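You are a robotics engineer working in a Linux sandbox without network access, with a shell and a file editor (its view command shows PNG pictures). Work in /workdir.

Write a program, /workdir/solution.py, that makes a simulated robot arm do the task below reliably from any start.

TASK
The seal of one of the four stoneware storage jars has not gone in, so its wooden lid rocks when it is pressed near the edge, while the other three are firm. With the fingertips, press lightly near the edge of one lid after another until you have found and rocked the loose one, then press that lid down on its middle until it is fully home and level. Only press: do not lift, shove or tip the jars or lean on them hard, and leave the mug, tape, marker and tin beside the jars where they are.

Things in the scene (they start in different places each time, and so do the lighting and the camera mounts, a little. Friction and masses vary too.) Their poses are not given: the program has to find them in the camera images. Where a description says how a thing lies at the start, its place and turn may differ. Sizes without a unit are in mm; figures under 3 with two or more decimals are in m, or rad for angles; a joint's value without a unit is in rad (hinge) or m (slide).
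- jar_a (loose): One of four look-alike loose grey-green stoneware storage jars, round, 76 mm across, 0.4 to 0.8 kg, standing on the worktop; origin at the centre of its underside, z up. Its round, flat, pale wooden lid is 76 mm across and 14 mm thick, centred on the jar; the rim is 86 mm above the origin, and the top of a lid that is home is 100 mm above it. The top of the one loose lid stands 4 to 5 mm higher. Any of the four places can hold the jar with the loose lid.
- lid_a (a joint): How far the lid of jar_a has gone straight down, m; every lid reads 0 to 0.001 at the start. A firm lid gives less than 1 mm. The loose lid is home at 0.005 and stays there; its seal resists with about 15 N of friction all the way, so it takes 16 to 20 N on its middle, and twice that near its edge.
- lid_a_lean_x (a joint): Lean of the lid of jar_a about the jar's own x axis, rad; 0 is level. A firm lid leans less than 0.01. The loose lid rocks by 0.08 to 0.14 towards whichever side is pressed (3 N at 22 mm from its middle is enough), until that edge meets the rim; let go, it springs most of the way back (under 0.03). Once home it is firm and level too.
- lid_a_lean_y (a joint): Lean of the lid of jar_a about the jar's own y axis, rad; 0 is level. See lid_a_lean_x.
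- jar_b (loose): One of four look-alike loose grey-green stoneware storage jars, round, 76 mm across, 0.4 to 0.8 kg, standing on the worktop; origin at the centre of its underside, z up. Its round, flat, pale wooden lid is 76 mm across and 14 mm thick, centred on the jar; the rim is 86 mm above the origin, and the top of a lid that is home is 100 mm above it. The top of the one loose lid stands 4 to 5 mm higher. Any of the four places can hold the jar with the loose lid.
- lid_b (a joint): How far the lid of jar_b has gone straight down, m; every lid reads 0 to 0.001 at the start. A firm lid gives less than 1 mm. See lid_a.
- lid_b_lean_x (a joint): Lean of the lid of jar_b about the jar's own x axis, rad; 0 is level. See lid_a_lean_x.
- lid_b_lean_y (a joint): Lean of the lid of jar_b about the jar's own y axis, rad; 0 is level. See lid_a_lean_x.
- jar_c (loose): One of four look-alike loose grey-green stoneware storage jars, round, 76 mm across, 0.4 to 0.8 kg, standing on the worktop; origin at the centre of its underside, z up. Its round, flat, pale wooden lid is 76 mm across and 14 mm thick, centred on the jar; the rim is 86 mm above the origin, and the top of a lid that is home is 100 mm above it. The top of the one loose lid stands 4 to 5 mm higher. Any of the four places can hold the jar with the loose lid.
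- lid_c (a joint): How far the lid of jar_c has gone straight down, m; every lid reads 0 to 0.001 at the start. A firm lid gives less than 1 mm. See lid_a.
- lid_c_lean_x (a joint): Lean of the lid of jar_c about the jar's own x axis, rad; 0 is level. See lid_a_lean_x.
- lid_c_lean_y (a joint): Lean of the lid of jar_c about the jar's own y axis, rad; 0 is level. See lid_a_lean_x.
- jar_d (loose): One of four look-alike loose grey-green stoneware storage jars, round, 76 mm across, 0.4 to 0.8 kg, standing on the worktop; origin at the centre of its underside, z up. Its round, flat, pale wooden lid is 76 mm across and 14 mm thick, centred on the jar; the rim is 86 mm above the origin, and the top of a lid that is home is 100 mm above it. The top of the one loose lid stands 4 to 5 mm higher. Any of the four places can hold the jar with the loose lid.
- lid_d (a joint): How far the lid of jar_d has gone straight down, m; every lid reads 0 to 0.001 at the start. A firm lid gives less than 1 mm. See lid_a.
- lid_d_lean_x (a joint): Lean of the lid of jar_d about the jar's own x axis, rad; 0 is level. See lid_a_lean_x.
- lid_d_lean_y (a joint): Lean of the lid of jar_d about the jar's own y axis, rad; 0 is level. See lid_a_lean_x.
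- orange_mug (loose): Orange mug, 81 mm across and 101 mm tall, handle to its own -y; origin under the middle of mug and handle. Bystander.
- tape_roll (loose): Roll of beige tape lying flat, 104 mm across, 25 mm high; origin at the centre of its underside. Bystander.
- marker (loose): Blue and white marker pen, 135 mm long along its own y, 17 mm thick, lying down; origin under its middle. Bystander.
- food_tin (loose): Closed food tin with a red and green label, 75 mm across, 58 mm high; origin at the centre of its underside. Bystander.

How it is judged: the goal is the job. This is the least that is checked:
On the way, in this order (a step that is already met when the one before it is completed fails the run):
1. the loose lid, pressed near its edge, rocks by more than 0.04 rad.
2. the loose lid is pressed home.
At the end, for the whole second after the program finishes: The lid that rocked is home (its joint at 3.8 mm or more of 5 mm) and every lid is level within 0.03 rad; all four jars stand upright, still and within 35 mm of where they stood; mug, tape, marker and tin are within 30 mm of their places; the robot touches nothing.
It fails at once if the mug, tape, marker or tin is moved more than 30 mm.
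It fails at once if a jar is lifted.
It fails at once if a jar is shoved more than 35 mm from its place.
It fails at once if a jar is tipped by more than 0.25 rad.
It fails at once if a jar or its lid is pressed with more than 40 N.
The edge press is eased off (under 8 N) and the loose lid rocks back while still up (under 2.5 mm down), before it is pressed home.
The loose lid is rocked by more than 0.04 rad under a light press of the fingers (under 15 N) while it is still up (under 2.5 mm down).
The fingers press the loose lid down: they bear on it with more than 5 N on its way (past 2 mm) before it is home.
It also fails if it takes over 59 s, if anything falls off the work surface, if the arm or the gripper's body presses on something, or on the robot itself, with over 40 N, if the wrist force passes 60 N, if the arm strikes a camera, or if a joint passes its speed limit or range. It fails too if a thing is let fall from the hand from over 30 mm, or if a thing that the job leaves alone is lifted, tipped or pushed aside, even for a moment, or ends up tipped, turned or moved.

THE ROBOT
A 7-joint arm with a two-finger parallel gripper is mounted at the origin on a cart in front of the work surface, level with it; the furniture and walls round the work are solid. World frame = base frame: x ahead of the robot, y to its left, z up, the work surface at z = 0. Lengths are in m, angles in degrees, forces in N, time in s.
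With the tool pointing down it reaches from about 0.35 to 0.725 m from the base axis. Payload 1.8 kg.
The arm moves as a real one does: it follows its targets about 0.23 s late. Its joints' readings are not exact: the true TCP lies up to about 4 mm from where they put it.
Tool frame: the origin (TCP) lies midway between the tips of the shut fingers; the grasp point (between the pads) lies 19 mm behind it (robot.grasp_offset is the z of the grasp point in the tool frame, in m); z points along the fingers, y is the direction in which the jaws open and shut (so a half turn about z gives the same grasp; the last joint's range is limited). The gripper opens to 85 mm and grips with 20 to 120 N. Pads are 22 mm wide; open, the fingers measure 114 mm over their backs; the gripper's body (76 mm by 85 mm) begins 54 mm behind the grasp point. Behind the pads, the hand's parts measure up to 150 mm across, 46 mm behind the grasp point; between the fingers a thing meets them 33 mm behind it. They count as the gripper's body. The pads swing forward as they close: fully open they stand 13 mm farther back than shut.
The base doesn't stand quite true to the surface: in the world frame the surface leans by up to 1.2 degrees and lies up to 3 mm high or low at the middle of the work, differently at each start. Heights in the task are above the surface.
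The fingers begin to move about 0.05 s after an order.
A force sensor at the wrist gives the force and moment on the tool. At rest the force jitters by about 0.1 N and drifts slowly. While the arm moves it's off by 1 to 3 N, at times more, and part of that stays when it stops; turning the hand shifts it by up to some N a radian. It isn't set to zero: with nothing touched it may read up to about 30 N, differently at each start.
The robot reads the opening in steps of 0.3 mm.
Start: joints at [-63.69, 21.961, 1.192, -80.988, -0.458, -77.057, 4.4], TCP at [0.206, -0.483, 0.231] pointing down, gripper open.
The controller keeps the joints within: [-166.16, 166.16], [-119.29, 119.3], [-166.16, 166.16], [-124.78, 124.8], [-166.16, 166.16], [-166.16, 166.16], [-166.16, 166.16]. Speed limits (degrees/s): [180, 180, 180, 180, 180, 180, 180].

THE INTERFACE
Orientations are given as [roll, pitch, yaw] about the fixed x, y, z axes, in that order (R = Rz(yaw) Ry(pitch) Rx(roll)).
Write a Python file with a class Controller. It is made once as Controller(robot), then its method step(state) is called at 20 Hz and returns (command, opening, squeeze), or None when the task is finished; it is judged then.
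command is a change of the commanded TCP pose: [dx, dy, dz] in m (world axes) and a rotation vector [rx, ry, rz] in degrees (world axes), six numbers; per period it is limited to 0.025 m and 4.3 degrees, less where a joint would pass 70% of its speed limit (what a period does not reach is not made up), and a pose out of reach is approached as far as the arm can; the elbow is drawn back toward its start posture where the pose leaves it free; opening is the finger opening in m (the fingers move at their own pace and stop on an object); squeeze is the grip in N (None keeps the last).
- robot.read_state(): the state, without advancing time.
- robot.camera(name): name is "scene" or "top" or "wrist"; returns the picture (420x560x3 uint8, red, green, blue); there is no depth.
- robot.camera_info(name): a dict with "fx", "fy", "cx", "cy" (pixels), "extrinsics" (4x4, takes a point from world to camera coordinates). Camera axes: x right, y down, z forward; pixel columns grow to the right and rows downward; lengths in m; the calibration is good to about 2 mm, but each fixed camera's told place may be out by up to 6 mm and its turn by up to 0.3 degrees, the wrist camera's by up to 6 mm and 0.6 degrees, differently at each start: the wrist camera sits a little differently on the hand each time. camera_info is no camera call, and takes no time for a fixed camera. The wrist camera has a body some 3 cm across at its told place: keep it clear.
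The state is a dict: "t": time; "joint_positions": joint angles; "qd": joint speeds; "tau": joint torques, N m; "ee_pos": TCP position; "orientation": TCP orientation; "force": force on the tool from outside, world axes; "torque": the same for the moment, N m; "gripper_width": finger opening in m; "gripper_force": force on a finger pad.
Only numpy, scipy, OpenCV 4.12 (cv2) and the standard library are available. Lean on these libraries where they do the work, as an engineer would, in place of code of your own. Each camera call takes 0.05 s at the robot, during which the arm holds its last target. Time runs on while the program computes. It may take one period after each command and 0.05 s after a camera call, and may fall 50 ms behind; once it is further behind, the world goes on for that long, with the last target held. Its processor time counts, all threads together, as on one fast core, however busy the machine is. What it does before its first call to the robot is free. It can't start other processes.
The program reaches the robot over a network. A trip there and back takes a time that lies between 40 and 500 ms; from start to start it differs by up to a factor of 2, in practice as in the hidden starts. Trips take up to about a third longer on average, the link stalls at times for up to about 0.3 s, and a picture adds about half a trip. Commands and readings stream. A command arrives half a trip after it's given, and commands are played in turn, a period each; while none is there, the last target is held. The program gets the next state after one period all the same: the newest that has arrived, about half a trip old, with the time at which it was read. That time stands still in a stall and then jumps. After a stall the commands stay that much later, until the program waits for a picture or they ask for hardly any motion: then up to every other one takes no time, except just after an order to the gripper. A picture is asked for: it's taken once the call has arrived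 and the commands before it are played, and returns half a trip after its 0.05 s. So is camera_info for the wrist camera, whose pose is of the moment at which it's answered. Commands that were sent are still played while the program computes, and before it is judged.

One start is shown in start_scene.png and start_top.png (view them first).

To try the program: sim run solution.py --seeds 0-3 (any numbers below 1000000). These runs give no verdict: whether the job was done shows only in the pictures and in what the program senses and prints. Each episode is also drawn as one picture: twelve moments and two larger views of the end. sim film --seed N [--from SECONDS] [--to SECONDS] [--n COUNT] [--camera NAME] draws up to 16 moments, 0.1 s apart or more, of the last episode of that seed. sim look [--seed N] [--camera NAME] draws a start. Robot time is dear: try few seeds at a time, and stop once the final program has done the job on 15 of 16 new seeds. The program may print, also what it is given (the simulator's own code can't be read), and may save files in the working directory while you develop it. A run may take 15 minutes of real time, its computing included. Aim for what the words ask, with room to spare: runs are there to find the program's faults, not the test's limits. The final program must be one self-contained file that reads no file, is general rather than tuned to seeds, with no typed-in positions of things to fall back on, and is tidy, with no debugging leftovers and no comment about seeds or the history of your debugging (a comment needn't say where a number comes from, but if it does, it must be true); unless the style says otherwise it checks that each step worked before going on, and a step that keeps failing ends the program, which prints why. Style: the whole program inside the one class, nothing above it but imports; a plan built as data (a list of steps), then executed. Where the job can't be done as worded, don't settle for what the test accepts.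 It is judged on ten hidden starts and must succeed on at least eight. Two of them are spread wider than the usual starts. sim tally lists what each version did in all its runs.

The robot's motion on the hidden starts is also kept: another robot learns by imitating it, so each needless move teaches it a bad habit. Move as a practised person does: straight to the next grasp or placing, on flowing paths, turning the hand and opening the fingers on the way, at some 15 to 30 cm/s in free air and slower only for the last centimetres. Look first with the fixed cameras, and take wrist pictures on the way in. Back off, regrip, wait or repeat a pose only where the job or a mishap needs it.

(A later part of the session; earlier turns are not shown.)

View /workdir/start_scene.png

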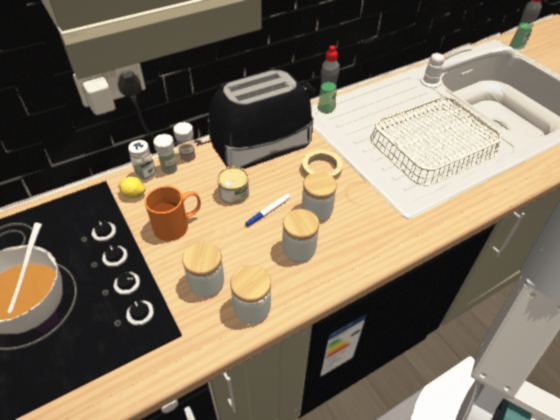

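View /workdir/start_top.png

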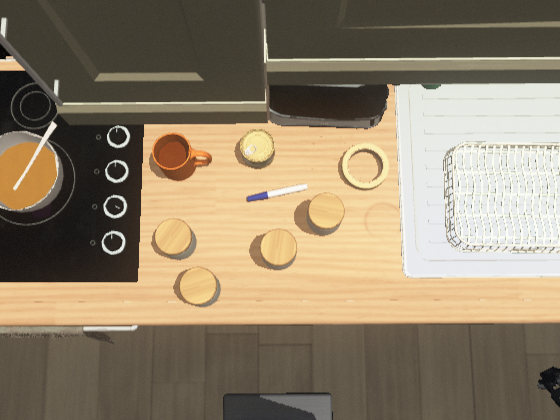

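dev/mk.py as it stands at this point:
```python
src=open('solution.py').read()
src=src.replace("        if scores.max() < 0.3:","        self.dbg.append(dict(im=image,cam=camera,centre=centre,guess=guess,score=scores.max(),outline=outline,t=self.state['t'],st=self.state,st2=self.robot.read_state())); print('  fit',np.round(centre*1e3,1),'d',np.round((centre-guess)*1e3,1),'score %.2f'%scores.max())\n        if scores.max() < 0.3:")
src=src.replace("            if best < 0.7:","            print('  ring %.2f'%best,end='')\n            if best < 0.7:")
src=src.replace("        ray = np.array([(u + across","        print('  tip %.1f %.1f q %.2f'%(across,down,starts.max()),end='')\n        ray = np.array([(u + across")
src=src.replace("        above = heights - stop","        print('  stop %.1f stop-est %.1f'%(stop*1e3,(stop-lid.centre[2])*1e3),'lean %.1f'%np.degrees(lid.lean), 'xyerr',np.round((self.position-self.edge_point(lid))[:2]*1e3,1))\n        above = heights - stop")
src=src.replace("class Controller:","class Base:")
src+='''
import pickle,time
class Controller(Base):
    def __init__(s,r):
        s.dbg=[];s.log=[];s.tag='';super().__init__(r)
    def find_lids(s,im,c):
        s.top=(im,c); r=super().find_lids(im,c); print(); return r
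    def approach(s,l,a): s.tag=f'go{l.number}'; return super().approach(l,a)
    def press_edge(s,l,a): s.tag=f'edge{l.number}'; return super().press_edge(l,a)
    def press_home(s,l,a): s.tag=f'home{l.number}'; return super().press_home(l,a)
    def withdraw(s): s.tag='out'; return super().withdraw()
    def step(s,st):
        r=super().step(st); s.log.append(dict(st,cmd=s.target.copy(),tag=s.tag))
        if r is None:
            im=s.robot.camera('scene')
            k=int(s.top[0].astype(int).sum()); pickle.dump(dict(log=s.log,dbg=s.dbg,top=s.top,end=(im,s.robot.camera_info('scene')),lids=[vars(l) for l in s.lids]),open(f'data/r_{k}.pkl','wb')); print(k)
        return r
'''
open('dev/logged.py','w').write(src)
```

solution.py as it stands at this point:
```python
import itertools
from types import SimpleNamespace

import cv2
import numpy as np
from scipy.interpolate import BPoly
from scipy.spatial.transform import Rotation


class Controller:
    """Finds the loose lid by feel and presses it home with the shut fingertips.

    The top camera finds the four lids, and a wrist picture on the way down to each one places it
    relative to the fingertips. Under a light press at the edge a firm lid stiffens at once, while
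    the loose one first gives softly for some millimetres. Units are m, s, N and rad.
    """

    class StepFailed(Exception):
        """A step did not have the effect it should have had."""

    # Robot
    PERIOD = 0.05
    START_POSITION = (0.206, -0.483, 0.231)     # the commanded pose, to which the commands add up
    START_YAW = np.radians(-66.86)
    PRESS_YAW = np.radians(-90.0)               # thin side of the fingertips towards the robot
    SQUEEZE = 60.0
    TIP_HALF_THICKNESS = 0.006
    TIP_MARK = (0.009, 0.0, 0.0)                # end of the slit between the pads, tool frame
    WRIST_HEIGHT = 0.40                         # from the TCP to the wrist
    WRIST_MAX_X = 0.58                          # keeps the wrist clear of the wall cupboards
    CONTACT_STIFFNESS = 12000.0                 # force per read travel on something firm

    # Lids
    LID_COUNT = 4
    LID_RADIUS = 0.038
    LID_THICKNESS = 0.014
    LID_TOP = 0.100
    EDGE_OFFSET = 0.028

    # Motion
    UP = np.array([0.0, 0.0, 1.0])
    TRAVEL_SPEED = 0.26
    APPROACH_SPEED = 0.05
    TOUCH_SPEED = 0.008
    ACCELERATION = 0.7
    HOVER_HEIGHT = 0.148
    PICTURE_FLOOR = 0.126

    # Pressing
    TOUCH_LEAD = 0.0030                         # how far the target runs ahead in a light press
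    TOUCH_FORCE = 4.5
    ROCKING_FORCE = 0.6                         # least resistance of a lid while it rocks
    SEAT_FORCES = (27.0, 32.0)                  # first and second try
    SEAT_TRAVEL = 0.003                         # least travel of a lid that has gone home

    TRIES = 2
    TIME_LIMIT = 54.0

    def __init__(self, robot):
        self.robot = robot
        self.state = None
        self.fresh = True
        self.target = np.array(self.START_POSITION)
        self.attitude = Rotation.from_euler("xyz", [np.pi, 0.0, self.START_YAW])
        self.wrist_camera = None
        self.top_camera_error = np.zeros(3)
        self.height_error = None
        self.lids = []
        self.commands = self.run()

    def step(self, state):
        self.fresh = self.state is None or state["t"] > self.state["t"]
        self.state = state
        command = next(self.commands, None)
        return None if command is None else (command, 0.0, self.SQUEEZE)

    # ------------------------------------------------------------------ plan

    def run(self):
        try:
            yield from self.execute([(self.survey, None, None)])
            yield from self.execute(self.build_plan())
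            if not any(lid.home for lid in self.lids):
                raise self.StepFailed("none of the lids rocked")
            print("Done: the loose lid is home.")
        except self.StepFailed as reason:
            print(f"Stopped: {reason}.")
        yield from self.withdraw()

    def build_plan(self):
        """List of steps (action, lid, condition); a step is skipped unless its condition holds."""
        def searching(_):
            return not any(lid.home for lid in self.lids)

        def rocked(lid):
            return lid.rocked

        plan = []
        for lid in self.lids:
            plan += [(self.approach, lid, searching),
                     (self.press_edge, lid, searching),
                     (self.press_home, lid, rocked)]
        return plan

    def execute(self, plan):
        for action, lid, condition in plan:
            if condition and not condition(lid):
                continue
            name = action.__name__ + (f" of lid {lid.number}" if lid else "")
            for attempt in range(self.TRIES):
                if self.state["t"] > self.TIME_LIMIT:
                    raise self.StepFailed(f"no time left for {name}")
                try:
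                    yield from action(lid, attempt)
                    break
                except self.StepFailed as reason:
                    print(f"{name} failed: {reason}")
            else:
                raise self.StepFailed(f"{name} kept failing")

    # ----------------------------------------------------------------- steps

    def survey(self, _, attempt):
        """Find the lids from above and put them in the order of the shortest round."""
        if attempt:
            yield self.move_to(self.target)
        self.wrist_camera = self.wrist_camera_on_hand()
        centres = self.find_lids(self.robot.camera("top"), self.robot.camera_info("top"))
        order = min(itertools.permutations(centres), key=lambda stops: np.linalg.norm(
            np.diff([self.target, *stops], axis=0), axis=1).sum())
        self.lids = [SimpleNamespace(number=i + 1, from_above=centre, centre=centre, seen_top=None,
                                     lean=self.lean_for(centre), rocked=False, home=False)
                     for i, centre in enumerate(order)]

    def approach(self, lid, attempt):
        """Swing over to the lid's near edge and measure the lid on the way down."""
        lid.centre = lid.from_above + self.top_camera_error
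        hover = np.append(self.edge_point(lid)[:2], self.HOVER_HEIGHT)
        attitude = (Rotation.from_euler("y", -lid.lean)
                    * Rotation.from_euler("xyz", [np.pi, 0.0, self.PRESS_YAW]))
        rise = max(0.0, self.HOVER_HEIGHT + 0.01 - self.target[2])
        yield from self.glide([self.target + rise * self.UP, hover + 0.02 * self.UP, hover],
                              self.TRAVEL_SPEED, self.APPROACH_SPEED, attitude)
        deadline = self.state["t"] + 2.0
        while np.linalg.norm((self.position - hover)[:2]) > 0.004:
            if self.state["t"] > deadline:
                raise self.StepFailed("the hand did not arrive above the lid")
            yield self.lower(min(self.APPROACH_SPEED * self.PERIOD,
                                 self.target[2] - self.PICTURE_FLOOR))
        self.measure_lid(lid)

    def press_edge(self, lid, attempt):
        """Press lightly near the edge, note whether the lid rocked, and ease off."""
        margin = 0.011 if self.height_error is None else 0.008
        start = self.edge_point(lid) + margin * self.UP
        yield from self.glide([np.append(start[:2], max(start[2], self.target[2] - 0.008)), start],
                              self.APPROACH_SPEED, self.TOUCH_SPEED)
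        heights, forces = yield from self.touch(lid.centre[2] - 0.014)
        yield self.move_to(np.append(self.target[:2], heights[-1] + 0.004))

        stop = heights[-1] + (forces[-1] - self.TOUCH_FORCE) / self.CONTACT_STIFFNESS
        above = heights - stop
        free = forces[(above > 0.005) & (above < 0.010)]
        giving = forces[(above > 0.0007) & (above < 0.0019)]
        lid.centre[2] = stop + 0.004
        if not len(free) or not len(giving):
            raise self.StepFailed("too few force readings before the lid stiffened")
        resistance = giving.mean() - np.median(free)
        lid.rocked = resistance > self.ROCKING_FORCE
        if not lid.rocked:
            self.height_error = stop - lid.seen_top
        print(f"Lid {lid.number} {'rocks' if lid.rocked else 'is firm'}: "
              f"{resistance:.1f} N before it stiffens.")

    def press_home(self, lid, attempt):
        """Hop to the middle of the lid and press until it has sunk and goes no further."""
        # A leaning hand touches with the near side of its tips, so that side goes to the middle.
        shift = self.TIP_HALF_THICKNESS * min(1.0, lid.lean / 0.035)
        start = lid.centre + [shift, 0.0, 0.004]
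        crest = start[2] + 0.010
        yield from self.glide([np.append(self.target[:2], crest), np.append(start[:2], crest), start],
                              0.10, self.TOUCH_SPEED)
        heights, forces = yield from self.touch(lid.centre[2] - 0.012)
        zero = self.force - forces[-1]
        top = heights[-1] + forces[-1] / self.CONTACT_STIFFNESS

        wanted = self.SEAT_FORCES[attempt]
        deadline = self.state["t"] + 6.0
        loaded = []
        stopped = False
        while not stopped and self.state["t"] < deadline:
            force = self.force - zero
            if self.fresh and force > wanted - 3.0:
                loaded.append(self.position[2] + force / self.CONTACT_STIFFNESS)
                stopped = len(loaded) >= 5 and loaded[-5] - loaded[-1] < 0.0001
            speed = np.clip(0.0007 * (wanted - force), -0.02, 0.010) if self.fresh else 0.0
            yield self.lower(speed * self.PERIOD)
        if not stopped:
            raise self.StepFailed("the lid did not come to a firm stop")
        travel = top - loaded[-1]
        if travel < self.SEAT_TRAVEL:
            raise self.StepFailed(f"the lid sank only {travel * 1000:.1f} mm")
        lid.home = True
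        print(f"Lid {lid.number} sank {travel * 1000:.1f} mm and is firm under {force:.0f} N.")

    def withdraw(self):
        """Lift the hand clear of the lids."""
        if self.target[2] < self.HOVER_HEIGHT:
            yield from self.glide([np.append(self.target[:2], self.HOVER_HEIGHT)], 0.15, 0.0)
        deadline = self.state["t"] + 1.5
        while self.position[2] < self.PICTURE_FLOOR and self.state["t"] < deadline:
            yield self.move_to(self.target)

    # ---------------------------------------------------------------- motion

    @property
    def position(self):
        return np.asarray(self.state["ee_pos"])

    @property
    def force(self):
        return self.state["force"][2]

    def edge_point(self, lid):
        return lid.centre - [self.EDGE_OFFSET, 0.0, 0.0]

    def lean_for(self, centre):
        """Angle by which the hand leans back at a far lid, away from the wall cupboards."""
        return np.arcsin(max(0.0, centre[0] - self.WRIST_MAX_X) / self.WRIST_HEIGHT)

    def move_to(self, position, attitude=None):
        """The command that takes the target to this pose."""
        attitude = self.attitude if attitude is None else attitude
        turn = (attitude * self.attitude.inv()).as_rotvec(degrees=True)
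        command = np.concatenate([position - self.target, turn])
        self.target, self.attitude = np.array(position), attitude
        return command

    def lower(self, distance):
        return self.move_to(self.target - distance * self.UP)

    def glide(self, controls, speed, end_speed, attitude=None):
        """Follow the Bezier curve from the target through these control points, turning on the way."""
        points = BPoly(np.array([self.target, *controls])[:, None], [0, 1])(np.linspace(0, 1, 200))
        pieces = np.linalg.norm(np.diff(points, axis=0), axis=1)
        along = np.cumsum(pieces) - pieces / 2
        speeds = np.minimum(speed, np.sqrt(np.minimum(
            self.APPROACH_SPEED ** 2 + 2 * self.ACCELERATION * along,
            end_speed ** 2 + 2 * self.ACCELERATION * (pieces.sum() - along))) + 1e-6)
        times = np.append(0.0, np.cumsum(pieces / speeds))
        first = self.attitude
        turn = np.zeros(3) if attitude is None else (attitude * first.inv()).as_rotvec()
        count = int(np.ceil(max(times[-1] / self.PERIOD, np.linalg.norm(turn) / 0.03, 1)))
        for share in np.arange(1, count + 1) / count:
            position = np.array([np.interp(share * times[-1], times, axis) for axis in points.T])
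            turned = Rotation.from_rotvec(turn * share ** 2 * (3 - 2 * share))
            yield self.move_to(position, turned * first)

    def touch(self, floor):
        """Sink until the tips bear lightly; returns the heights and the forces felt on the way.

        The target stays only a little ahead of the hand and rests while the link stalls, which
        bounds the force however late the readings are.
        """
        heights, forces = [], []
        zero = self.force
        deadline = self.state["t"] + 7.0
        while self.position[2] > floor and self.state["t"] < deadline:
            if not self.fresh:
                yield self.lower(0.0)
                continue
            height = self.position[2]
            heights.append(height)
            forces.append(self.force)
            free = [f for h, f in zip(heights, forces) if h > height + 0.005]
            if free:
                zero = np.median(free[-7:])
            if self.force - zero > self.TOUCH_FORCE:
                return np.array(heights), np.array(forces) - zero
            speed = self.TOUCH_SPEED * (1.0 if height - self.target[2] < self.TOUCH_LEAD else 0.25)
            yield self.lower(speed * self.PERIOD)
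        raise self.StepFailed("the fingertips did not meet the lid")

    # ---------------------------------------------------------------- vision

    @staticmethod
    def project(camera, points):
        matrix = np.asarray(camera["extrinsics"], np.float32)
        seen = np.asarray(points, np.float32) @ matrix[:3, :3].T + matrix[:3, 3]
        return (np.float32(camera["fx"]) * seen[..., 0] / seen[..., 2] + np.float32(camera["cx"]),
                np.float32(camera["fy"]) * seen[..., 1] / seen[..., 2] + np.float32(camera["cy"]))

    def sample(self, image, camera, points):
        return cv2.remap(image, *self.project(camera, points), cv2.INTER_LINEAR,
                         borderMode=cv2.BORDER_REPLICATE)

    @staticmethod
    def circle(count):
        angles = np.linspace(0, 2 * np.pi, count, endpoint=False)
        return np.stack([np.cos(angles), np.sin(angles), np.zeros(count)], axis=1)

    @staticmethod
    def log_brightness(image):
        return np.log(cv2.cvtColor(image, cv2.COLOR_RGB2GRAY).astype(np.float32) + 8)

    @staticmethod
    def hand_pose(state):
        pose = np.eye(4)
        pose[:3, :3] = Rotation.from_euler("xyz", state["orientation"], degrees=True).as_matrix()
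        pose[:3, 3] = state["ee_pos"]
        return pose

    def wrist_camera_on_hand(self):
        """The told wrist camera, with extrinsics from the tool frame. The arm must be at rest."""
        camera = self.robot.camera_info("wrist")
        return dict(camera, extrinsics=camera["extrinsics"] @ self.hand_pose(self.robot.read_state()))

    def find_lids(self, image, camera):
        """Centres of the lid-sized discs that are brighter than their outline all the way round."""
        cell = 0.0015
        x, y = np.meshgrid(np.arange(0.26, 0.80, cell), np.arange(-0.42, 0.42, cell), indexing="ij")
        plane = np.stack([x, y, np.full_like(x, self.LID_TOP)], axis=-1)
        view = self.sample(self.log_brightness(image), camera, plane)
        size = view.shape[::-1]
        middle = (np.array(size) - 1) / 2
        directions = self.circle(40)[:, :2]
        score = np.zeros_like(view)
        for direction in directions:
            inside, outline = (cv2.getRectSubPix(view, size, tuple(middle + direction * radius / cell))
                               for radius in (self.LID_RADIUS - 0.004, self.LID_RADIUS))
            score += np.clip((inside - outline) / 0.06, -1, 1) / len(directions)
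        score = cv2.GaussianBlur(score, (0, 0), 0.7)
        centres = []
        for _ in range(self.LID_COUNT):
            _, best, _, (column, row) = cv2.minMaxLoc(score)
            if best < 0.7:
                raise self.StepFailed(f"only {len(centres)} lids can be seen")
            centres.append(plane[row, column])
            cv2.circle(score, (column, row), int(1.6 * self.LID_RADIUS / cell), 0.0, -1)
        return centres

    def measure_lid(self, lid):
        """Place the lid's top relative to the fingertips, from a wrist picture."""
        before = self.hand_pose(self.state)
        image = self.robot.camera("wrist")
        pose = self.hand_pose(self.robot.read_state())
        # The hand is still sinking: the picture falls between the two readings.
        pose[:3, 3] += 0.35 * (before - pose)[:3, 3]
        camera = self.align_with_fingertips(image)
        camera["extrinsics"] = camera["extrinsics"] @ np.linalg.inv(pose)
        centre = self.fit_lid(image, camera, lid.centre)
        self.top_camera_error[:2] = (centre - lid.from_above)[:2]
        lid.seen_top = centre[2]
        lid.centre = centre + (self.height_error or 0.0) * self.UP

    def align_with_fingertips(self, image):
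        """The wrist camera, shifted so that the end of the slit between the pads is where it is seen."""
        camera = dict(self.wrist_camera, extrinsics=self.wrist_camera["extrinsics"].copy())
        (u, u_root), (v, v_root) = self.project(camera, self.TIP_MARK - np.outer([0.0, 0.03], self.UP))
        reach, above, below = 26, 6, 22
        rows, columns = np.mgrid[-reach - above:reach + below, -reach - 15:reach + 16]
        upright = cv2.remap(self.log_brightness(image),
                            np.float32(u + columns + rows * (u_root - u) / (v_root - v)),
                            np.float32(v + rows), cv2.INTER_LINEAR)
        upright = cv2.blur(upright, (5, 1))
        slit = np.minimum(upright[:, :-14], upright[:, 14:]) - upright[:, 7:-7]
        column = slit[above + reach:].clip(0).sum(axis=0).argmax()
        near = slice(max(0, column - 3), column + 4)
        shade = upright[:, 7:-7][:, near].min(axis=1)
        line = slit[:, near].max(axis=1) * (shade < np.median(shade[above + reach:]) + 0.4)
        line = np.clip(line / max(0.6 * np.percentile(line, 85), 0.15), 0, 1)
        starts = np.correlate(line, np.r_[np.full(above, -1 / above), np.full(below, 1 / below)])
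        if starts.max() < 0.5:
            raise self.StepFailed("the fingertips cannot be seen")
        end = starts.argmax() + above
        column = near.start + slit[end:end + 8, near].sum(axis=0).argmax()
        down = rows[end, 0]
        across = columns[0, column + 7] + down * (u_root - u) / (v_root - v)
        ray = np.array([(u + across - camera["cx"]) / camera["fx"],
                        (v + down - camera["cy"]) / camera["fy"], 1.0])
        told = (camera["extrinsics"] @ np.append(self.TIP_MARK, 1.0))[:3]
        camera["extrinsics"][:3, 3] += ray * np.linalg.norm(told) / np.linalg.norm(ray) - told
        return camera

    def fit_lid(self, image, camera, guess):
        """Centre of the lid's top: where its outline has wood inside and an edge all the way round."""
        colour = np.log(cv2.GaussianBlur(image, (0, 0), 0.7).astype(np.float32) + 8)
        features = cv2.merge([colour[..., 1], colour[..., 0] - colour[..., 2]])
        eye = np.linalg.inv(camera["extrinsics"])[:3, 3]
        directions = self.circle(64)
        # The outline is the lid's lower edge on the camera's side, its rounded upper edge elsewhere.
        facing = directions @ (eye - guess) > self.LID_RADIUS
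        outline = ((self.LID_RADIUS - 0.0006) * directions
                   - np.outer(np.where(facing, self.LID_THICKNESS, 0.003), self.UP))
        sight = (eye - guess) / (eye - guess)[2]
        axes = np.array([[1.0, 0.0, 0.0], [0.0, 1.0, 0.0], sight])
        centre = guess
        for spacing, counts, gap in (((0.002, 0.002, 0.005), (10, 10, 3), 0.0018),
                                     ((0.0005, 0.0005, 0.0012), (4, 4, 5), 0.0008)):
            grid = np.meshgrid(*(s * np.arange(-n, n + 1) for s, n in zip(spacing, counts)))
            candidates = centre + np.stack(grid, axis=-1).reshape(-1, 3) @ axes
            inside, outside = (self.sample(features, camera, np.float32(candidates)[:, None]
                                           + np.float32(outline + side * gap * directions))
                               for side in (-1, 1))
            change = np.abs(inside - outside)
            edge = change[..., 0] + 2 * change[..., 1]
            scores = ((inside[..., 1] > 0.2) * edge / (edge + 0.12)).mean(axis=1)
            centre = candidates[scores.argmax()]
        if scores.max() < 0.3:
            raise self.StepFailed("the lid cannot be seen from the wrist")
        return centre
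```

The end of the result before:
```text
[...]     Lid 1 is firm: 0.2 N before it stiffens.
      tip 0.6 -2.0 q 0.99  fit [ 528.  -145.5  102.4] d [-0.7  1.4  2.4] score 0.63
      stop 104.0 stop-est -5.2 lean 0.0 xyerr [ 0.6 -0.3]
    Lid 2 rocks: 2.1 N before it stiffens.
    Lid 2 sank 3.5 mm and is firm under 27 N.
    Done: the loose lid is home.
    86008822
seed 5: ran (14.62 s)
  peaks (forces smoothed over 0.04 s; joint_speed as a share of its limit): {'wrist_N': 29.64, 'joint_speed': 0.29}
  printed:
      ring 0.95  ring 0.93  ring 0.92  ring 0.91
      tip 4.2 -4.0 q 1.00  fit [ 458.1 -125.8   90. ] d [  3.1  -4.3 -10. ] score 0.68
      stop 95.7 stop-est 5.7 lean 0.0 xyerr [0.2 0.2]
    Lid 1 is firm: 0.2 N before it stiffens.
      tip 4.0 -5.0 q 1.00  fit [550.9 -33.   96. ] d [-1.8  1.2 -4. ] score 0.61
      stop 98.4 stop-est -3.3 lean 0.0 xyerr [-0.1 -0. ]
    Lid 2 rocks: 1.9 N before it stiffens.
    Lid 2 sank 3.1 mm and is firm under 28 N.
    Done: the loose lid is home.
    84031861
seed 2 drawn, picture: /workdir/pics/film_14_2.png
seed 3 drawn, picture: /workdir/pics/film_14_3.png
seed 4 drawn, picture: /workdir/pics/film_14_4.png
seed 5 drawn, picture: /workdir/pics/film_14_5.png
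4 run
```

```bash
cd /workdir; cat > dev/plot.py <<'E'
import pickle,sys,cv2,numpy as np
np.set_printoptions(precision=2,suppress=True,linewidth=160)
ks=sys.argv[1:]; W=640;H=400
plot=np.full((H*len(ks),W*3,3),255,np.uint8)
for r,k in enumerate(ks):
    e=pickle.load(open(f'data/r_{k}.pkl','rb')); L=e['log']
    t=np.array([l['t'] for l in L]);P=np.array([l['ee_pos'] for l in L]);F=np.array([l['force'] for l in L]);C=np.array([l['cmd'] for l in L]);F=F-F[0]
    tags=[l['tag'] for l in L]
    def line(x,y,c,dots=False):
        p=np.stack([x,y],1).astype(np.int32); cv2.polylines(plot,[p],False,c)
        if dots:
            for q in p: cv2.circle(plot,tuple(map(int,q)),2,c)
    y0=r*H+H-30
    for f in range(0,36,5): cv2.line(plot,(0,y0-f*10),(W*3,y0-f*10),(225,225,225))
    for z in range(86,118,2): cv2.line(plot,((z-86)*20,r*H),((z-86)*20,r*H+H),(225,225,225)); cv2.putText(plot,str(z),((z-86)*20,r*H+12),0,.35,(0,0,0))
    for tag in dict.fromkeys(tags):
        m=np.array([a==tag for a in tags])&(P[:,2]<.118)
        if m.any() and tag[:2] in('ed','ho'): line((P[m,2]*1e3-86)*20,y0-F[m,2]*10,(255,0,0) if tag[0]=='e' else (0,0,255),True)
    x=W+t*2*W/max(20,t[-1])
    line(x,y0-F[:,2]*10,(0,0,255));line(x,y0-F[:,0]*10,(200,0,200));line(x,y0-(np.minimum(P[:,2],.17)-.085)*4000,(255,0,0));line(x,y0-(np.minimum(C[:,2],.17)-.085)*4000,(255,200,100))
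    v=np.linalg.norm(np.diff(P,axis=0),axis=1)/np.maximum(np.diff(t),1e-3); line(x[1:],y0-v*1000,(0,150,0))
    for d in e['dbg']: print(k,'pic dt %.2f'%(d['st2']['t']-d['st']['t']),d['st']['ee_pos']*1e3,(d['st2']['ee_pos']-d['st']['ee_pos'])*1e3)
cv2.imwrite('pics/plot.png',plot)
E
python3 dev/plot.py 88746514 86332431 86008822 84031861
python3 - <<'E'
import pickle,numpy as np
np.set_printoptions(precision=2,suppress=True,linewidth=160)
L=pickle.load(open('data/r_86332431.pkl','rb'))['log'];H=[l for l in L if l['tag'][:2]=='ho'];z=H[18]
for l in H[16:90]: print('%.2f %.1f'%(l['t'],l['cmd'][2]*1e3),l['ee_pos']*1e3,l['force']-z['force'],l['torque']-z['torque'],l['gripper_width'])
E
```

View /workdir/pics/plot.png

```text
88746514 pic dt 0.17 [ 494.93 -142.36  146.71] [ 4.39 -0.68 -6.9 ]
88746514 pic dt 0.17 [451.46 -40.26 146.67] [-1.15  1.16 -7.49]
86332431 pic dt 0.19 [ 451.17 -154.5   148.76] [ 2.72  1.23 -9.08]
86332431 pic dt 0.16 [419.34 -11.58 147.47] [-0.97  2.03 -8.11]
86008822 pic dt 0.12 [ 400.24 -198.88  152.99] [ 2.52  2.91 -7.56]
86008822 pic dt 0.31 [ 497.92 -148.13  146.18] [  4.37  -0.33 -13.68]
84031861 pic dt 0.22 [ 426.23 -123.32  150.23] [  0.99   1.83 -12.13]
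84031861 pic dt 0.22 [522.79 -35.96 143.35] [ 4.13  1.95 -8.86]
10.19 100.6 [444.18  -7.22 103.18] [ 0.12  0.4  -0.18] [-0.   -0.01 -0.02] 0.0
10.24 100.2 [444.73  -7.23 102.76] [ 0.34  0.01 -0.19] [-0.01 -0.   -0.01] 0.0
10.28 99.8 [445.06  -7.23 102.51] [0. 0. 0.] [0. 0. 0.] 0.0
10.34 99.4 [445.33  -7.15 102.21] [-0.07  0.19 -0.3 ] [-0.  0.  0.] 0.0
10.39 99.0 [445.42  -7.19 101.94] [-0.03  0.35 -0.11] [-0.    0.01 -0.01] 0.0
10.43 98.6 [445.4   -7.21 101.7 ] [-0.21  0.29 -0.25] [ 0.01 -0.   -0.01] 0.0
10.48 98.2 [445.57  -7.15 101.35] [-0.24  0.26 -0.25] [-0.    0.01 -0.01] 0.0
10.54 97.8 [445.87  -7.16 101.02] [-0.04  0.38  0.14] [-0.  0. -0.] 0.0
10.58 97.4 [446.08  -7.19 100.76] [ 0.18  0.26 -0.14] [ 0.    0.01 -0.01] 0.0
10.64 97.3 [446.34  -7.13 100.41] [-0.24  0.29 -0.3 ] [ 0.    0.02 -0.01] 0.0
10.69 96.9 [446.59  -7.3  100.17] [ 0.03  0.23 -0.07] [ 0.   -0.   -0.01] 0.0
10.73 96.8 [446.73  -7.35  99.92] [ 0.16  0.23 -0.34] [-0.    0.01 -0.02] 0.0
10.79 96.4 [446.98  -7.29  99.6 ] [-0.17  0.45 -0.25] [-0.01  0.01 -0.01] 0.0
10.84 96.0 [447.19  -7.24  99.34] [ 0.07  0.37 -0.37] [-0.    0.01 -0.01] 0.0
10.88 95.9 [447.34  -7.2   99.12] [ 0.02  0.24 -0.19] [ 0.    0.01 -0.01] 0.0
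10.93 95.8 [447.52  -7.15  98.91] [ 0.07  0.26 -0.05] [ 0.    0.01 -0.01] 0.0
10.98 95.4 [447.66  -7.09  98.69] [ 0.08  0.26 -0.09] [-0.   -0.   -0.01] 0.0
11.03 95.3 [447.83  -7.06  98.49] [-0.09  0.36  0.03] [-0.01  0.02 -0.01] 0.0
11.08 94.9 [447.97  -7.19  98.27] [0.54 0.49 1.09] [ 0.02 -0.07 -0.01] 0.0
11.08 94.9 [447.97  -7.19  98.27] [0.54 0.49 1.09] [ 0.02 -0.07 -0.01] 0.0
11.18 94.8 [448.26  -7.17  98.09] [1.   0.71 3.83] [ 0.05 -0.18 -0.02] 0.0
11.24 94.3 [448.32  -7.14  97.99] [0.81 0.56 5.98] [ 0.03 -0.19 -0.01] 0.0
11.29 93.8 [448.31  -7.18  97.97] [0.55 0.73 7.46] [ 0.09 -0.13 -0.01] 0.0
11.33 93.3 [448.36  -7.19  97.95] [0.38 0.74 8.3 ] [ 0.1  -0.06 -0.01] 0.0
11.39 92.8 [448.38  -7.22  97.94] [-0.03  0.69  9.45] [ 0.11 -0.   -0.02] 0.0
11.43 92.3 [448.42  -7.21  97.91] [-0.17  0.86 10.04] [0.12 0.03 0.  ] 0.0
11.48 91.8 [448.41  -7.22  97.89] [-0.42  0.84 10.93] [ 0.14  0.05 -0.01] 0.0
11.54 91.3 [448.41  -7.23  97.85] [-0.31  0.95 12.38] [ 0.18  0.04 -0.01] 0.0
11.59 90.8 [448.41  -7.25  97.81] [-0.34  1.13 13.69] [ 0.2   0.04 -0.02] 0.0
11.63 90.4 [448.43  -7.25  97.79] [-0.34  1.28 15.  ] [ 0.23  0.06 -0.  ] 0.0
11.69 90.0 [448.43  -7.24  97.58] [-0.3   1.39 14.87] [ 0.23  0.06 -0.01] 0.0
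11.73 89.6 [448.44  -7.25  97.29] [-0.21  1.37 14.88] [ 0.22  0.05 -0.01] 0.0
11.79 89.2 [448.45  -7.24  96.78] [-0.3   1.26 14.98] [ 0.23  0.04 -0.01] 0.0
11.83 88.8 [448.44  -7.26  96.39] [-0.24  1.17 14.87] [ 0.23  0.03 -0.01] 0.0
11.88 88.3 [448.45  -7.25  95.92] [ 0.02  1.36 15.13] [ 0.23  0.04 -0.02] 0.0
11.93 87.9 [448.48  -7.24  95.48] [ 0.16  1.28 14.92] [ 0.22  0.01 -0.01] 0.0
11.99 87.5 [448.47  -7.23  94.96] [-0.03  1.39 14.88] [ 0.22  0.03 -0.01] 0.0
12.03 87.1 [448.48  -7.25  94.6 ] [-0.08  1.22 14.92] [ 0.23  0.04 -0.02] 0.0
12.09 86.7 [448.49  -7.24  94.1 ] [-0.05  1.29 15.02] [ 0.23  0.03 -0.02] 0.0
12.13 86.3 [448.47  -7.23  93.76] [-0.08  1.4  15.71] [ 0.23  0.05 -0.01] 0.0
12.19 86.0 [448.4   -7.23  93.48] [-0.46  1.46 17.05] [0.27 0.07 0.  ] 0.0
12.23 85.7 [448.38  -7.22  93.32] [-1.2   1.46 18.97] [ 0.29  0.17 -0.01] 0.0
12.29 85.5 [448.38  -7.2   93.26] [-1.86  1.92 21.34] [ 0.34  0.32 -0.  ] 0.0
12.33 85.4 [448.41  -7.22  93.24] [-2.38  1.95 23.06] [ 0.36  0.43 -0.  ] 0.0
12.39 85.3 [448.41  -7.21  93.16] [-3.17  2.26 25.45] [ 0.4   0.57 -0.01] 0.0
12.43 85.3 [448.43  -7.23  93.14] [-3.69  2.32 26.96] [ 0.43  0.68 -0.01] 0.0
12.49 85.4 [448.45  -7.24  93.1 ] [-4.25  2.42 28.87] [ 0.45  0.8  -0.  ] 0.0
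12.54 85.5 [448.48  -7.25  93.08] [-5.06  2.63 30.01] [ 0.46  0.94 -0.02] 0.0
12.58 85.6 [448.49  -7.26  93.06] [-5.51  2.54 30.74] [ 0.47  1.02 -0.02] 0.0
12.63 88.7 [448.51  -7.26  93.05] [-6.    2.66 31.64] [ 0.48  1.1  -0.01] 0.0
12.68 93.0 [448.51  -7.25  93.03] [-6.22  2.59 32.02] [ 0.49  1.16 -0.01] 0.0
12.74 97.6 [448.54  -7.26  93.05] [-6.48  2.68 32.41] [ 0.48  1.19 -0.01] 0.0
12.78 102.2 [448.51  -7.28  93.04] [-6.32  2.57 32.13] [ 0.48  1.18 -0.  ] 0.0
12.83 106.8 [448.52  -7.24  93.04] [-6.21  2.54 32.01] [ 0.51  1.16 -0.01] 0.0
12.88 106.0 [448.47  -7.25  93.1 ] [-4.33  2.48 28.56] [ 0.45  0.83 -0.01] 0.0
12.93 103.4 [448.34  -7.22  93.22] [-0.08  2.03 19.7 ] [ 0.32  0.01 -0.  ] 0.0
12.99 102.3 [448.1   -7.17  93.55] [3.45 0.54 3.77] [ 0.05 -0.52 -0.01] 0.0
12.99 102.3 [448.1   -7.17  93.55] [3.45 0.54 3.77] [ 0.05 -0.52 -0.01] 0.0
13.09 101.9 [440.96  -6.45  95.21] [-1.31  0.29 -1.08] [-0.01  0.08 -0.01] 0.0
13.13 101.5 [441.9   -6.76  96.92] [-0.06  0.2   0.43] [-0. -0. -0.] 0.0
13.19 101.1 [444.38  -6.81  98.7 ] [ 1.52  0.35 -0.8 ] [ 0.01 -0.12 -0.02] 0.0
13.23 100.7 [444.71  -6.83  99.61] [-0.06  0.01 -0.01] [-0.01 -0.   -0.01] 0.0
13.28 100.3 [444.78  -6.7  100.2 ] [-0.07  0.05 -0.06] [ 0.01  0.   -0.01] 0.0
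13.34 99.9 [445.08  -6.86 100.67] [-0.02  0.29  0.1 ] [-0.   -0.01 -0.  ] 0.0
13.39 99.5 [445.27  -7.02 100.9 ] [ 0.09  0.23 -0.37] [-0.02 -0.   -0.  ] 0.0
13.44 99.1 [445.3   -7.07 100.96] [ 0.24  0.35 -0.26] [-0.   -0.01 -0.  ] 0.0
13.49 98.7 [445.28  -7.07 100.94] [ 0.15  0.42 -0.26] [-0.01 -0.   -0.  ] 0.0
13.54 98.3 [445.31  -7.15 100.97] [-0.25  0.22 -0.41] [ 0.    0.02 -0.01] 0.0
13.58 97.9 [445.6   -7.09 100.94] [-0.    0.35 -0.63] [-0.   -0.01 -0.02] 0.0
13.63 97.8 [445.96  -7.01 100.96] [ 0.15  0.47 -0.35] [ 0.01 -0.01 -0.01] 0.0
13.68 97.7 [446.31  -7.02 100.96] [ 0.18  0.29 -0.19] [ 0.01  0.01 -0.01] 0.0
13.74 97.6 [446.72  -7.03 100.98] [ 0.07  0.18 -0.17] [ 0.   -0.01 -0.01] 0.0
13.78 97.5 [447.02  -7.04 100.99] [-0.05  0.11 -0.05] [-0.  0. -0.] 0.0
13.84 97.4 [447.37  -7.03 100.98] [ 0.02  0.26 -0.27] [-0.    0.01  0.  ] 0.0
```

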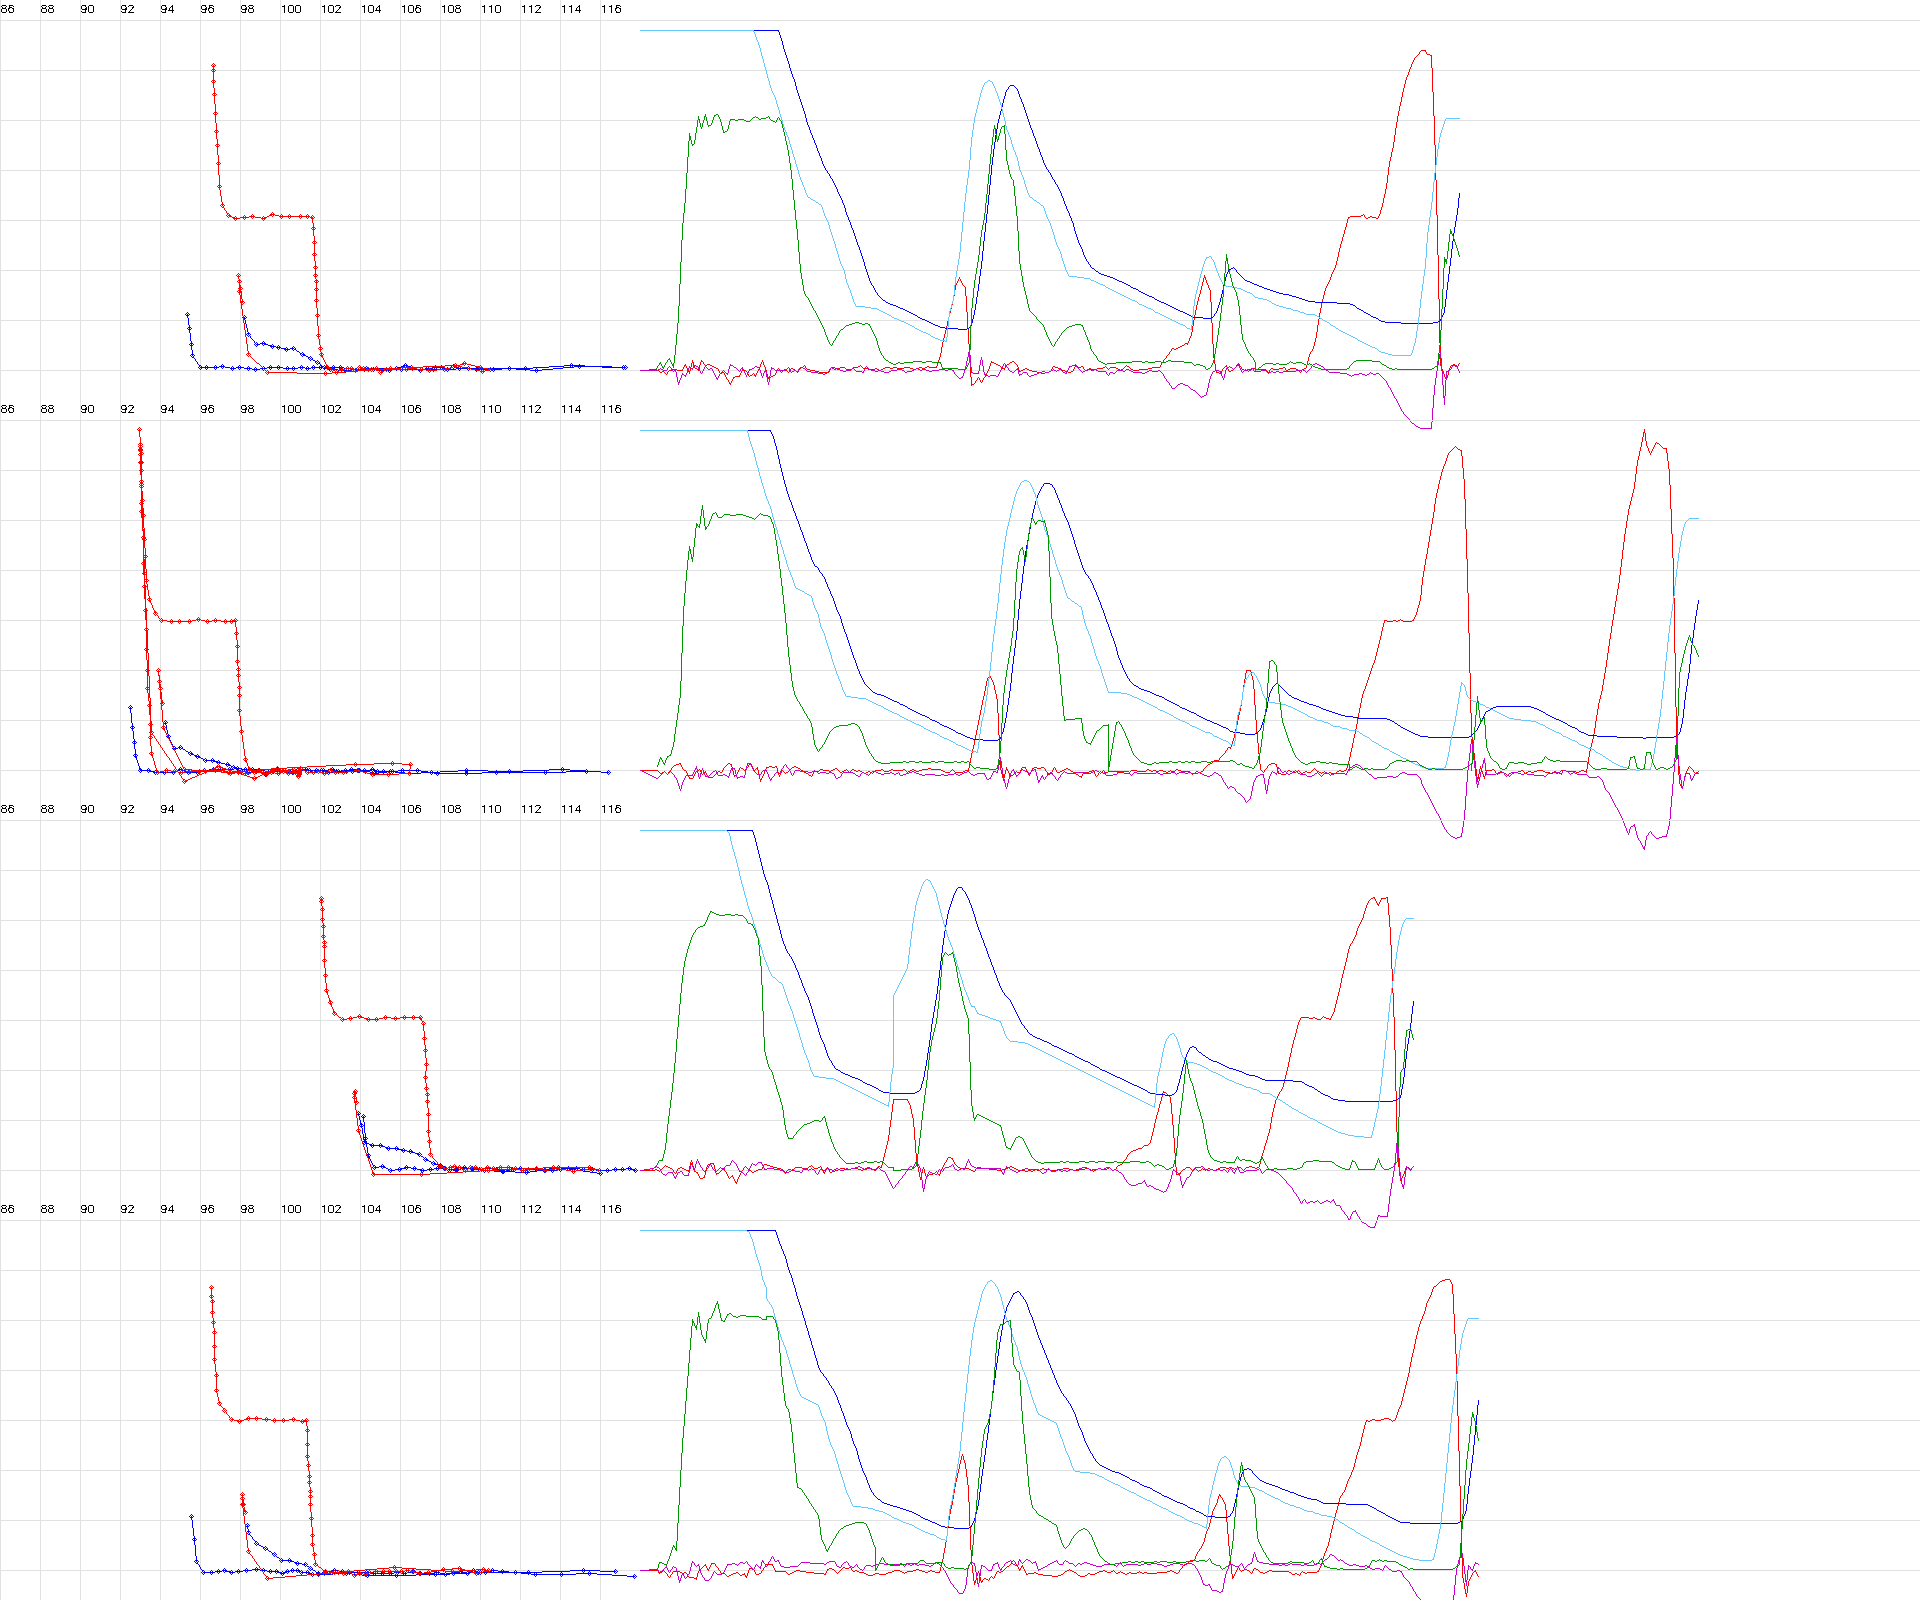

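```bash
cd /workdir; python3 - <<'E'
s=open('solution.py').read()
def rep(a,b):
    global s
    assert a in s,a
    s=s.replace(a,b)
rep("""    CONTACT_STIFFNESS = 12000.0                 # force per read travel on something firm
""","""    CONTACT_STIFFNESS = 12000.0                 # force per read travel in a light, firm contact
""")
rep("""    TOUCH_LEAD = 0.0030 ""","""    TOUCH_LEAD = 0.0028 """)
rep("TOUCH_FORCE = 4.5","TOUCH_FORCE = 4.0")
rep("HOVER_HEIGHT = 0.148","HOVER_HEIGHT = 0.146")
rep("""    SEAT_FORCES = (27.0, 32.0)                  # first and second try
""","""    SEAT_FORCE = 24.0
    SEAT_FORCE_LIMIT = 31.0
""")
rep("""        self.height_error = None
        self.lids""","""        self.height_error = None
        self.force_zero = 0.0
        self.lids""")
rep("""        def rocked(lid):
            return lid.rocked

        plan = []
        for lid in self.lids:
""","""        def rocked(lid):
            return lid.rocked and searching(lid)

        plan = []
        for lid in self.lids + self.lids[::-1]:     # the way back is only for when none has rocked
""")
rep("""centre=centre, seen_top=None,
                                     lean=self.lean_for(centre), rocked=False, home=False)""","""centre=centre,
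                                     lean=self.lean_for(centre), seen_top=None, felt_top=None,
                                     rocked=False, home=False)""")
rep("""        rise = max(0.0, self.HOVER_HEIGHT + 0.01 - self.target[2])
""","""        rise = max(0.0, self.HOVER_HEIGHT + 0.005 - self.target[2])
""")
rep("""        while np.linalg.norm((self.position - hover)[:2]) > 0.004:
""","""        while self.off_target > 0.004 or self.position[2] < self.PICTURE_FLOOR - 0.004:
""")
rep("""        self.measure_lid(lid)

""","""        self.force_zero += self.force
        self.measure_lid(lid)

""")
a=s.index("    def press_edge");b=s.index("    def withdraw")
s=s[:a]+'''    def press_edge(self, lid, attempt):
        """Press lightly near the edge, note whether the lid rocked, and ease off."""
        if attempt:
            yield from self.approach(lid, attempt)
        margin = 0.012 if self.height_error is None else 0.007
        start = self.edge_point(lid) + margin * self.UP
        yield from self.glide([np.append(start[:2], max(start[2], self.target[2] - 0.008)), start],
                              self.APPROACH_SPEED, self.TOUCH_SPEED)
        stop, heights, forces = yield from self.touch(lid.centre[2] - 0.016)
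        yield self.move_to(np.append(self.target[:2], stop + 0.004))

        giving = forces[(heights > stop + 0.0007) & (heights < stop + 0.0019)]
        if not len(giving) or heights.max() < stop + 0.005:
            raise self.StepFailed("too few force readings before the lid stiffened")
        lid.rocked = giving.mean() > self.ROCKING_FORCE
        if lid.rocked:
            lid.centre[2] = stop + 0.004
        else:
            self.height_error = stop - lid.seen_top
        print(f"Lid {lid.number} {'rocks' if lid.rocked else 'is firm'}: "
              f"{giving.mean():.1f} N before it stiffens.")

    def press_home(self, lid, attempt):
        """Hop to the middle of the lid and press until it has sunk and goes no further."""
        if attempt:
            top = lid.centre[2]
            yield from self.approach(lid, attempt)
            lid.centre[2] = top
        # A leaning hand touches with the near side of its tips, so that side goes to the middle.
        shift = self.TIP_HALF_THICKNESS * min(1.0, lid.lean / 0.035)
        start = lid.centre + [shift, 0.0, 0.003]
        crest = max(start[2] + 0.012, self.target[2])
        yield from self.glide([np.append(self.target[:2], crest), np.append(start[:2], crest), start],
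                              self.HOP_SPEED, self.TOUCH_SPEED)
        top, _, _ = yield from self.touch(lid.centre[2] - 0.012)
        lid.felt_top = lid.felt_top or top

        began = self.state["t"]
        sliding = []
        while self.state["t"] < began + 6.0:
            height = self.position[2]
            sliding.append((height, self.force))
            earlier = [force for z, force in sliding if z > height + 0.0008]
            stiff = not earlier or self.force > earlier[-1] + 4.0
            sunk = lid.felt_top - height
            if sunk > self.SEAT_TRAVEL and stiff and self.force > self.SEAT_FORCE - 2.0:
                lid.home = True
                print(f"Lid {lid.number} sank {sunk * 1000:.1f} mm and is firm under {self.force:.0f} N.")
                return
            late = max(0.0, self.state["t"] - began - 2.0)
            wanted = min(self.SEAT_FORCE + 4.0 * late, self.SEAT_FORCE_LIMIT)
            speed = np.clip(0.0008 * (wanted - self.force), -0.02, 0.012) if self.fresh else 0.0
            yield self.lower(speed * self.PERIOD)
        raise self.StepFailed(f"the lid is not home after sinking {sunk * 1000:.1f} mm")

'''+s[b:]
rep("SEAT_TRAVEL = 0.003  ","SEAT_TRAVEL = 0.0035 ")
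rep("    APPROACH_SPEED = 0.05\n","    HOP_SPEED = 0.12\n    APPROACH_SPEED = 0.05\n")
rep("self.HOVER_HEIGHT)], 0.15, 0.0)","self.HOVER_HEIGHT)], self.HOP_SPEED, 0.0)")
rep("""        return self.state["force"][2]
""","""        return self.state["force"][2] - self.force_zero

    @property
    def off_target(self):
        return np.linalg.norm((self.position - self.target)[:2])
""")
a=s.index("    def touch");b=s.index("    # ---------------------------------------------------------------- vision")
s=s[:a]+'''    def touch(self, floor):
        """Sink until the tips bear lightly; returns that height and the heights and forces on the way.

        The target stays only a little ahead of the hand and rests while the link stalls, which
        bounds the force however late the readings are. The readings in free air zero the sensor.
        """
        heights, readings = [], []
        deadline = self.state["t"] + 7.0
        while self.position[2] > floor and self.state["t"] < deadline:
            if not self.fresh or (not heights and self.off_target > 0.008):
                yield self.lower(0.0)
                continue
            height = self.position[2]
            heights.append(height)
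            readings.append(self.state["force"][2])
            free = [reading for z, reading in zip(heights, readings) if z > height + 0.005]
            if free:
                self.force_zero = np.median(free[-7:])
            if self.force > self.TOUCH_FORCE:
                stop = height + (self.force - self.TOUCH_FORCE) / self.CONTACT_STIFFNESS
                return stop, np.array(heights), np.array(readings) - self.force_zero
            speed = self.TOUCH_SPEED * (1.0 if height - self.target[2] < self.TOUCH_LEAD else 0.4)
            yield self.lower(speed * self.PERIOD)
        raise self.StepFailed("the fingertips did not meet the lid")

'''+s[b:]
rep("pose[:3, 3] += 0.35 * (before - pose)[:3, 3]","pose[:3, 3] = (before + pose)[:3, 3] / 2")
rep("best < 0.7:","best < 0.65:")
open('solution.py','w').write(s)
m=open('dev/mk.py').read().replace("best < 0.7:","best < 0.65:").replace("        above = heights - stop","        giving = forces[(heights > stop + 0.0007)")
m=m.replace("s.top=(im,c);","s.top=(im,c); s.scene0=s.robot.camera('scene') if hasattr(s.robot,'camera') else None;").replace("top=s.top,","top=s.top,scene0=s.scene0,")
open('dev/mk.py','w').write(m)
E
python3 dev/mk.py; sed 's/WRIST_MAX_X = 0.58/WRIST_MAX_X = 0.45/' dev/logged.py > dev/lean.py;  sim run dev/logged.py --seeds 0-1;  sim run dev/lean.py --seeds 6-7
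```

```text
seed 0: ran (21.39 s)
  peaks (forces smoothed over 0.04 s; joint_speed as a share of its limit): {'wrist_N': 24.9, 'joint_speed': 0.25}
  printed:
      ring 0.95  ring 0.95  ring 0.92  ring 0.88
      tip 5.1 11.0 q 1.00  fit [ 589.7 -217.8   97.4] d [-1.8 -3.3 -2.6] score 0.66
      stop 98.5 stop-est 1.1 lean 1.6 xyerr [0.2 0.2]
    Lid 1 is firm: -0.0 N before it stiffens.
      tip 5.1 11.0 q 1.00  fit [543.4 -81.6  97.6] d [ 0.1  1.1 -2.4] score 0.64
      stop 100.2 stop-est 1.5 lean 0.0 xyerr [0.2 0.3]
    Lid 2 is firm: 0.3 N before it stiffens.
      tip 5.1 11.0 q 1.00  fit [508.2  99.2 102.4] d [-0.6 -2.1  2.4] score 0.70
      stop 102.3 stop-est -2.7 lean 0.0 xyerr [0.2 0.2]
    Lid 3 is firm: -0.1 N before it stiffens.
      tip 5.3 12.0 q 1.00  fit [514.3 209.1 107.4] d [-1.4  0.4  7.4] score 0.69
      stop 104.9 stop-est -2.4 lean 0.0 xyerr [0.1 0.2]
    Lid 4 rocks: 2.1 N before it stiffens.
    Lid 4 sank 5.2 mm and is firm under 23 N.
    Done: the loose lid is home.
    89406960
seed 1: ran (14.56 s)
  peaks (forces smoothed over 0.04 s; joint_speed as a share of its limit): {'wrist_N': 23.54, 'joint_speed': 0.29}
  printed:
      ring 0.95  ring 0.94  ring 0.92  ring 0.90
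      tip -6.3 9.0 q 1.00  fit [ 429.1 -122.4   98.8] d [ 2.6 -9.9 -1.2] score 0.72
      stop 101.7 stop-est 2.9 lean 0.0 xyerr [0.2 0.1]
    Lid 1 is firm: 0.2 N before it stiffens.
      tip -6.3 9.0 q 1.00  fit [ 599.1 -143.9  100. ] d [2. 1. 0.] score 0.68
      stop 99.8 stop-est -3.1 lean 2.1 xyerr [ 0.5 -0.4]
    Lid 2 rocks: 2.3 N before it stiffens.
    Lid 2 sank 5.5 mm and is firm under 23 N.
    Done: the loose lid is home.
    84285061
seed 0 drawn, picture: /workdir/pics/film_16_0.png
seed 1 drawn, picture: /workdir/pics/film_16_1.png
2 run
seed 6: ran (16.08 s)
  peaks (forces smoothed over 0.04 s; joint_speed as a share of its limit): {'wrist_N': 22.96, 'joint_speed': 0.24}
  printed:
      ring 0.94  ring 0.91  ring 0.90  ring 0.88
      tip 6.5 8.0 q 1.00  fit [ 544.1 -185.   107.4] d [-3.9 -0.5  7.4] score 0.59
      stop 102.3 stop-est -5.1 lean 14.2 xyerr [ 0.6 -0.2]
    Lid 1 is firm: 0.1 N before it stiffens.
      tip 6.7 9.0 q 1.00  fit [634.4 -33.4 105. ] d [ 3.3 -1.4  5. ] score 0.59
      stop 102.4 stop-est 2.5 lean 27.5 xyerr [ 1.3 -0.1]
    Lid 2 rocks: 1.4 N before it stiffens.
    Lid 2 sank 5.4 mm and is firm under 22 N.
    Done: the loose lid is home.
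    77764870
seed 7: ran (23.09 s)
  peaks (forces smoothed over 0.04 s; joint_speed as a share of its limit): {'wrist_N': 23.95, 'joint_speed': 0.25}
  printed:
      ring 0.95  ring 0.93  ring 0.93  ring 0.92
      tip -1.8 6.0 q 1.00  fit [ 515.9 -205.7   96. ] d [-2.1 -6.2 -4. ] score 0.62
      stop 96.3 stop-est 0.3 lean 9.8 xyerr [ 0.4 -0.1]
    Lid 1 is firm: 0.3 N before it stiffens.
      tip -1.8 6.0 q 1.00  fit [543.2 -11.5  98.6] d [ 0.4  2.1 -1.4] score 0.61
      stop 100.1 stop-est 1.2 lean 13.7 xyerr [0.5 0.1]
    Lid 2 is firm: -0.0 N before it stiffens.
      tip -1.8 6.0 q 1.00  fit [591.9 164.2 103.6] d [0.7 0.3 3.6] score 0.64
      stop 104.0 stop-est -1.1 lean 20.9 xyerr [1.1 0.2]
    Lid 3 is firm: 0.0 N before it stiffens.
      tip -2.0 5.0 q 1.00  fit [463.  166.7 108.8] d [1.6 2.4 8.8] score 0.64
      stop 102.5 stop-est -6.7 lean 1.8 xyerr [0.8 0.3]
    Lid 4 rocks: 2.0 N before it stiffens.
    Lid 4 sank 5.0 mm and is firm under 22 N.
    Done: the loose lid is home.
    73752360
seed 6 drawn, picture: /workdir/pics/film_18_6.png
seed 7 drawn, picture: /workdir/pics/film_18_7.png
2 run
```

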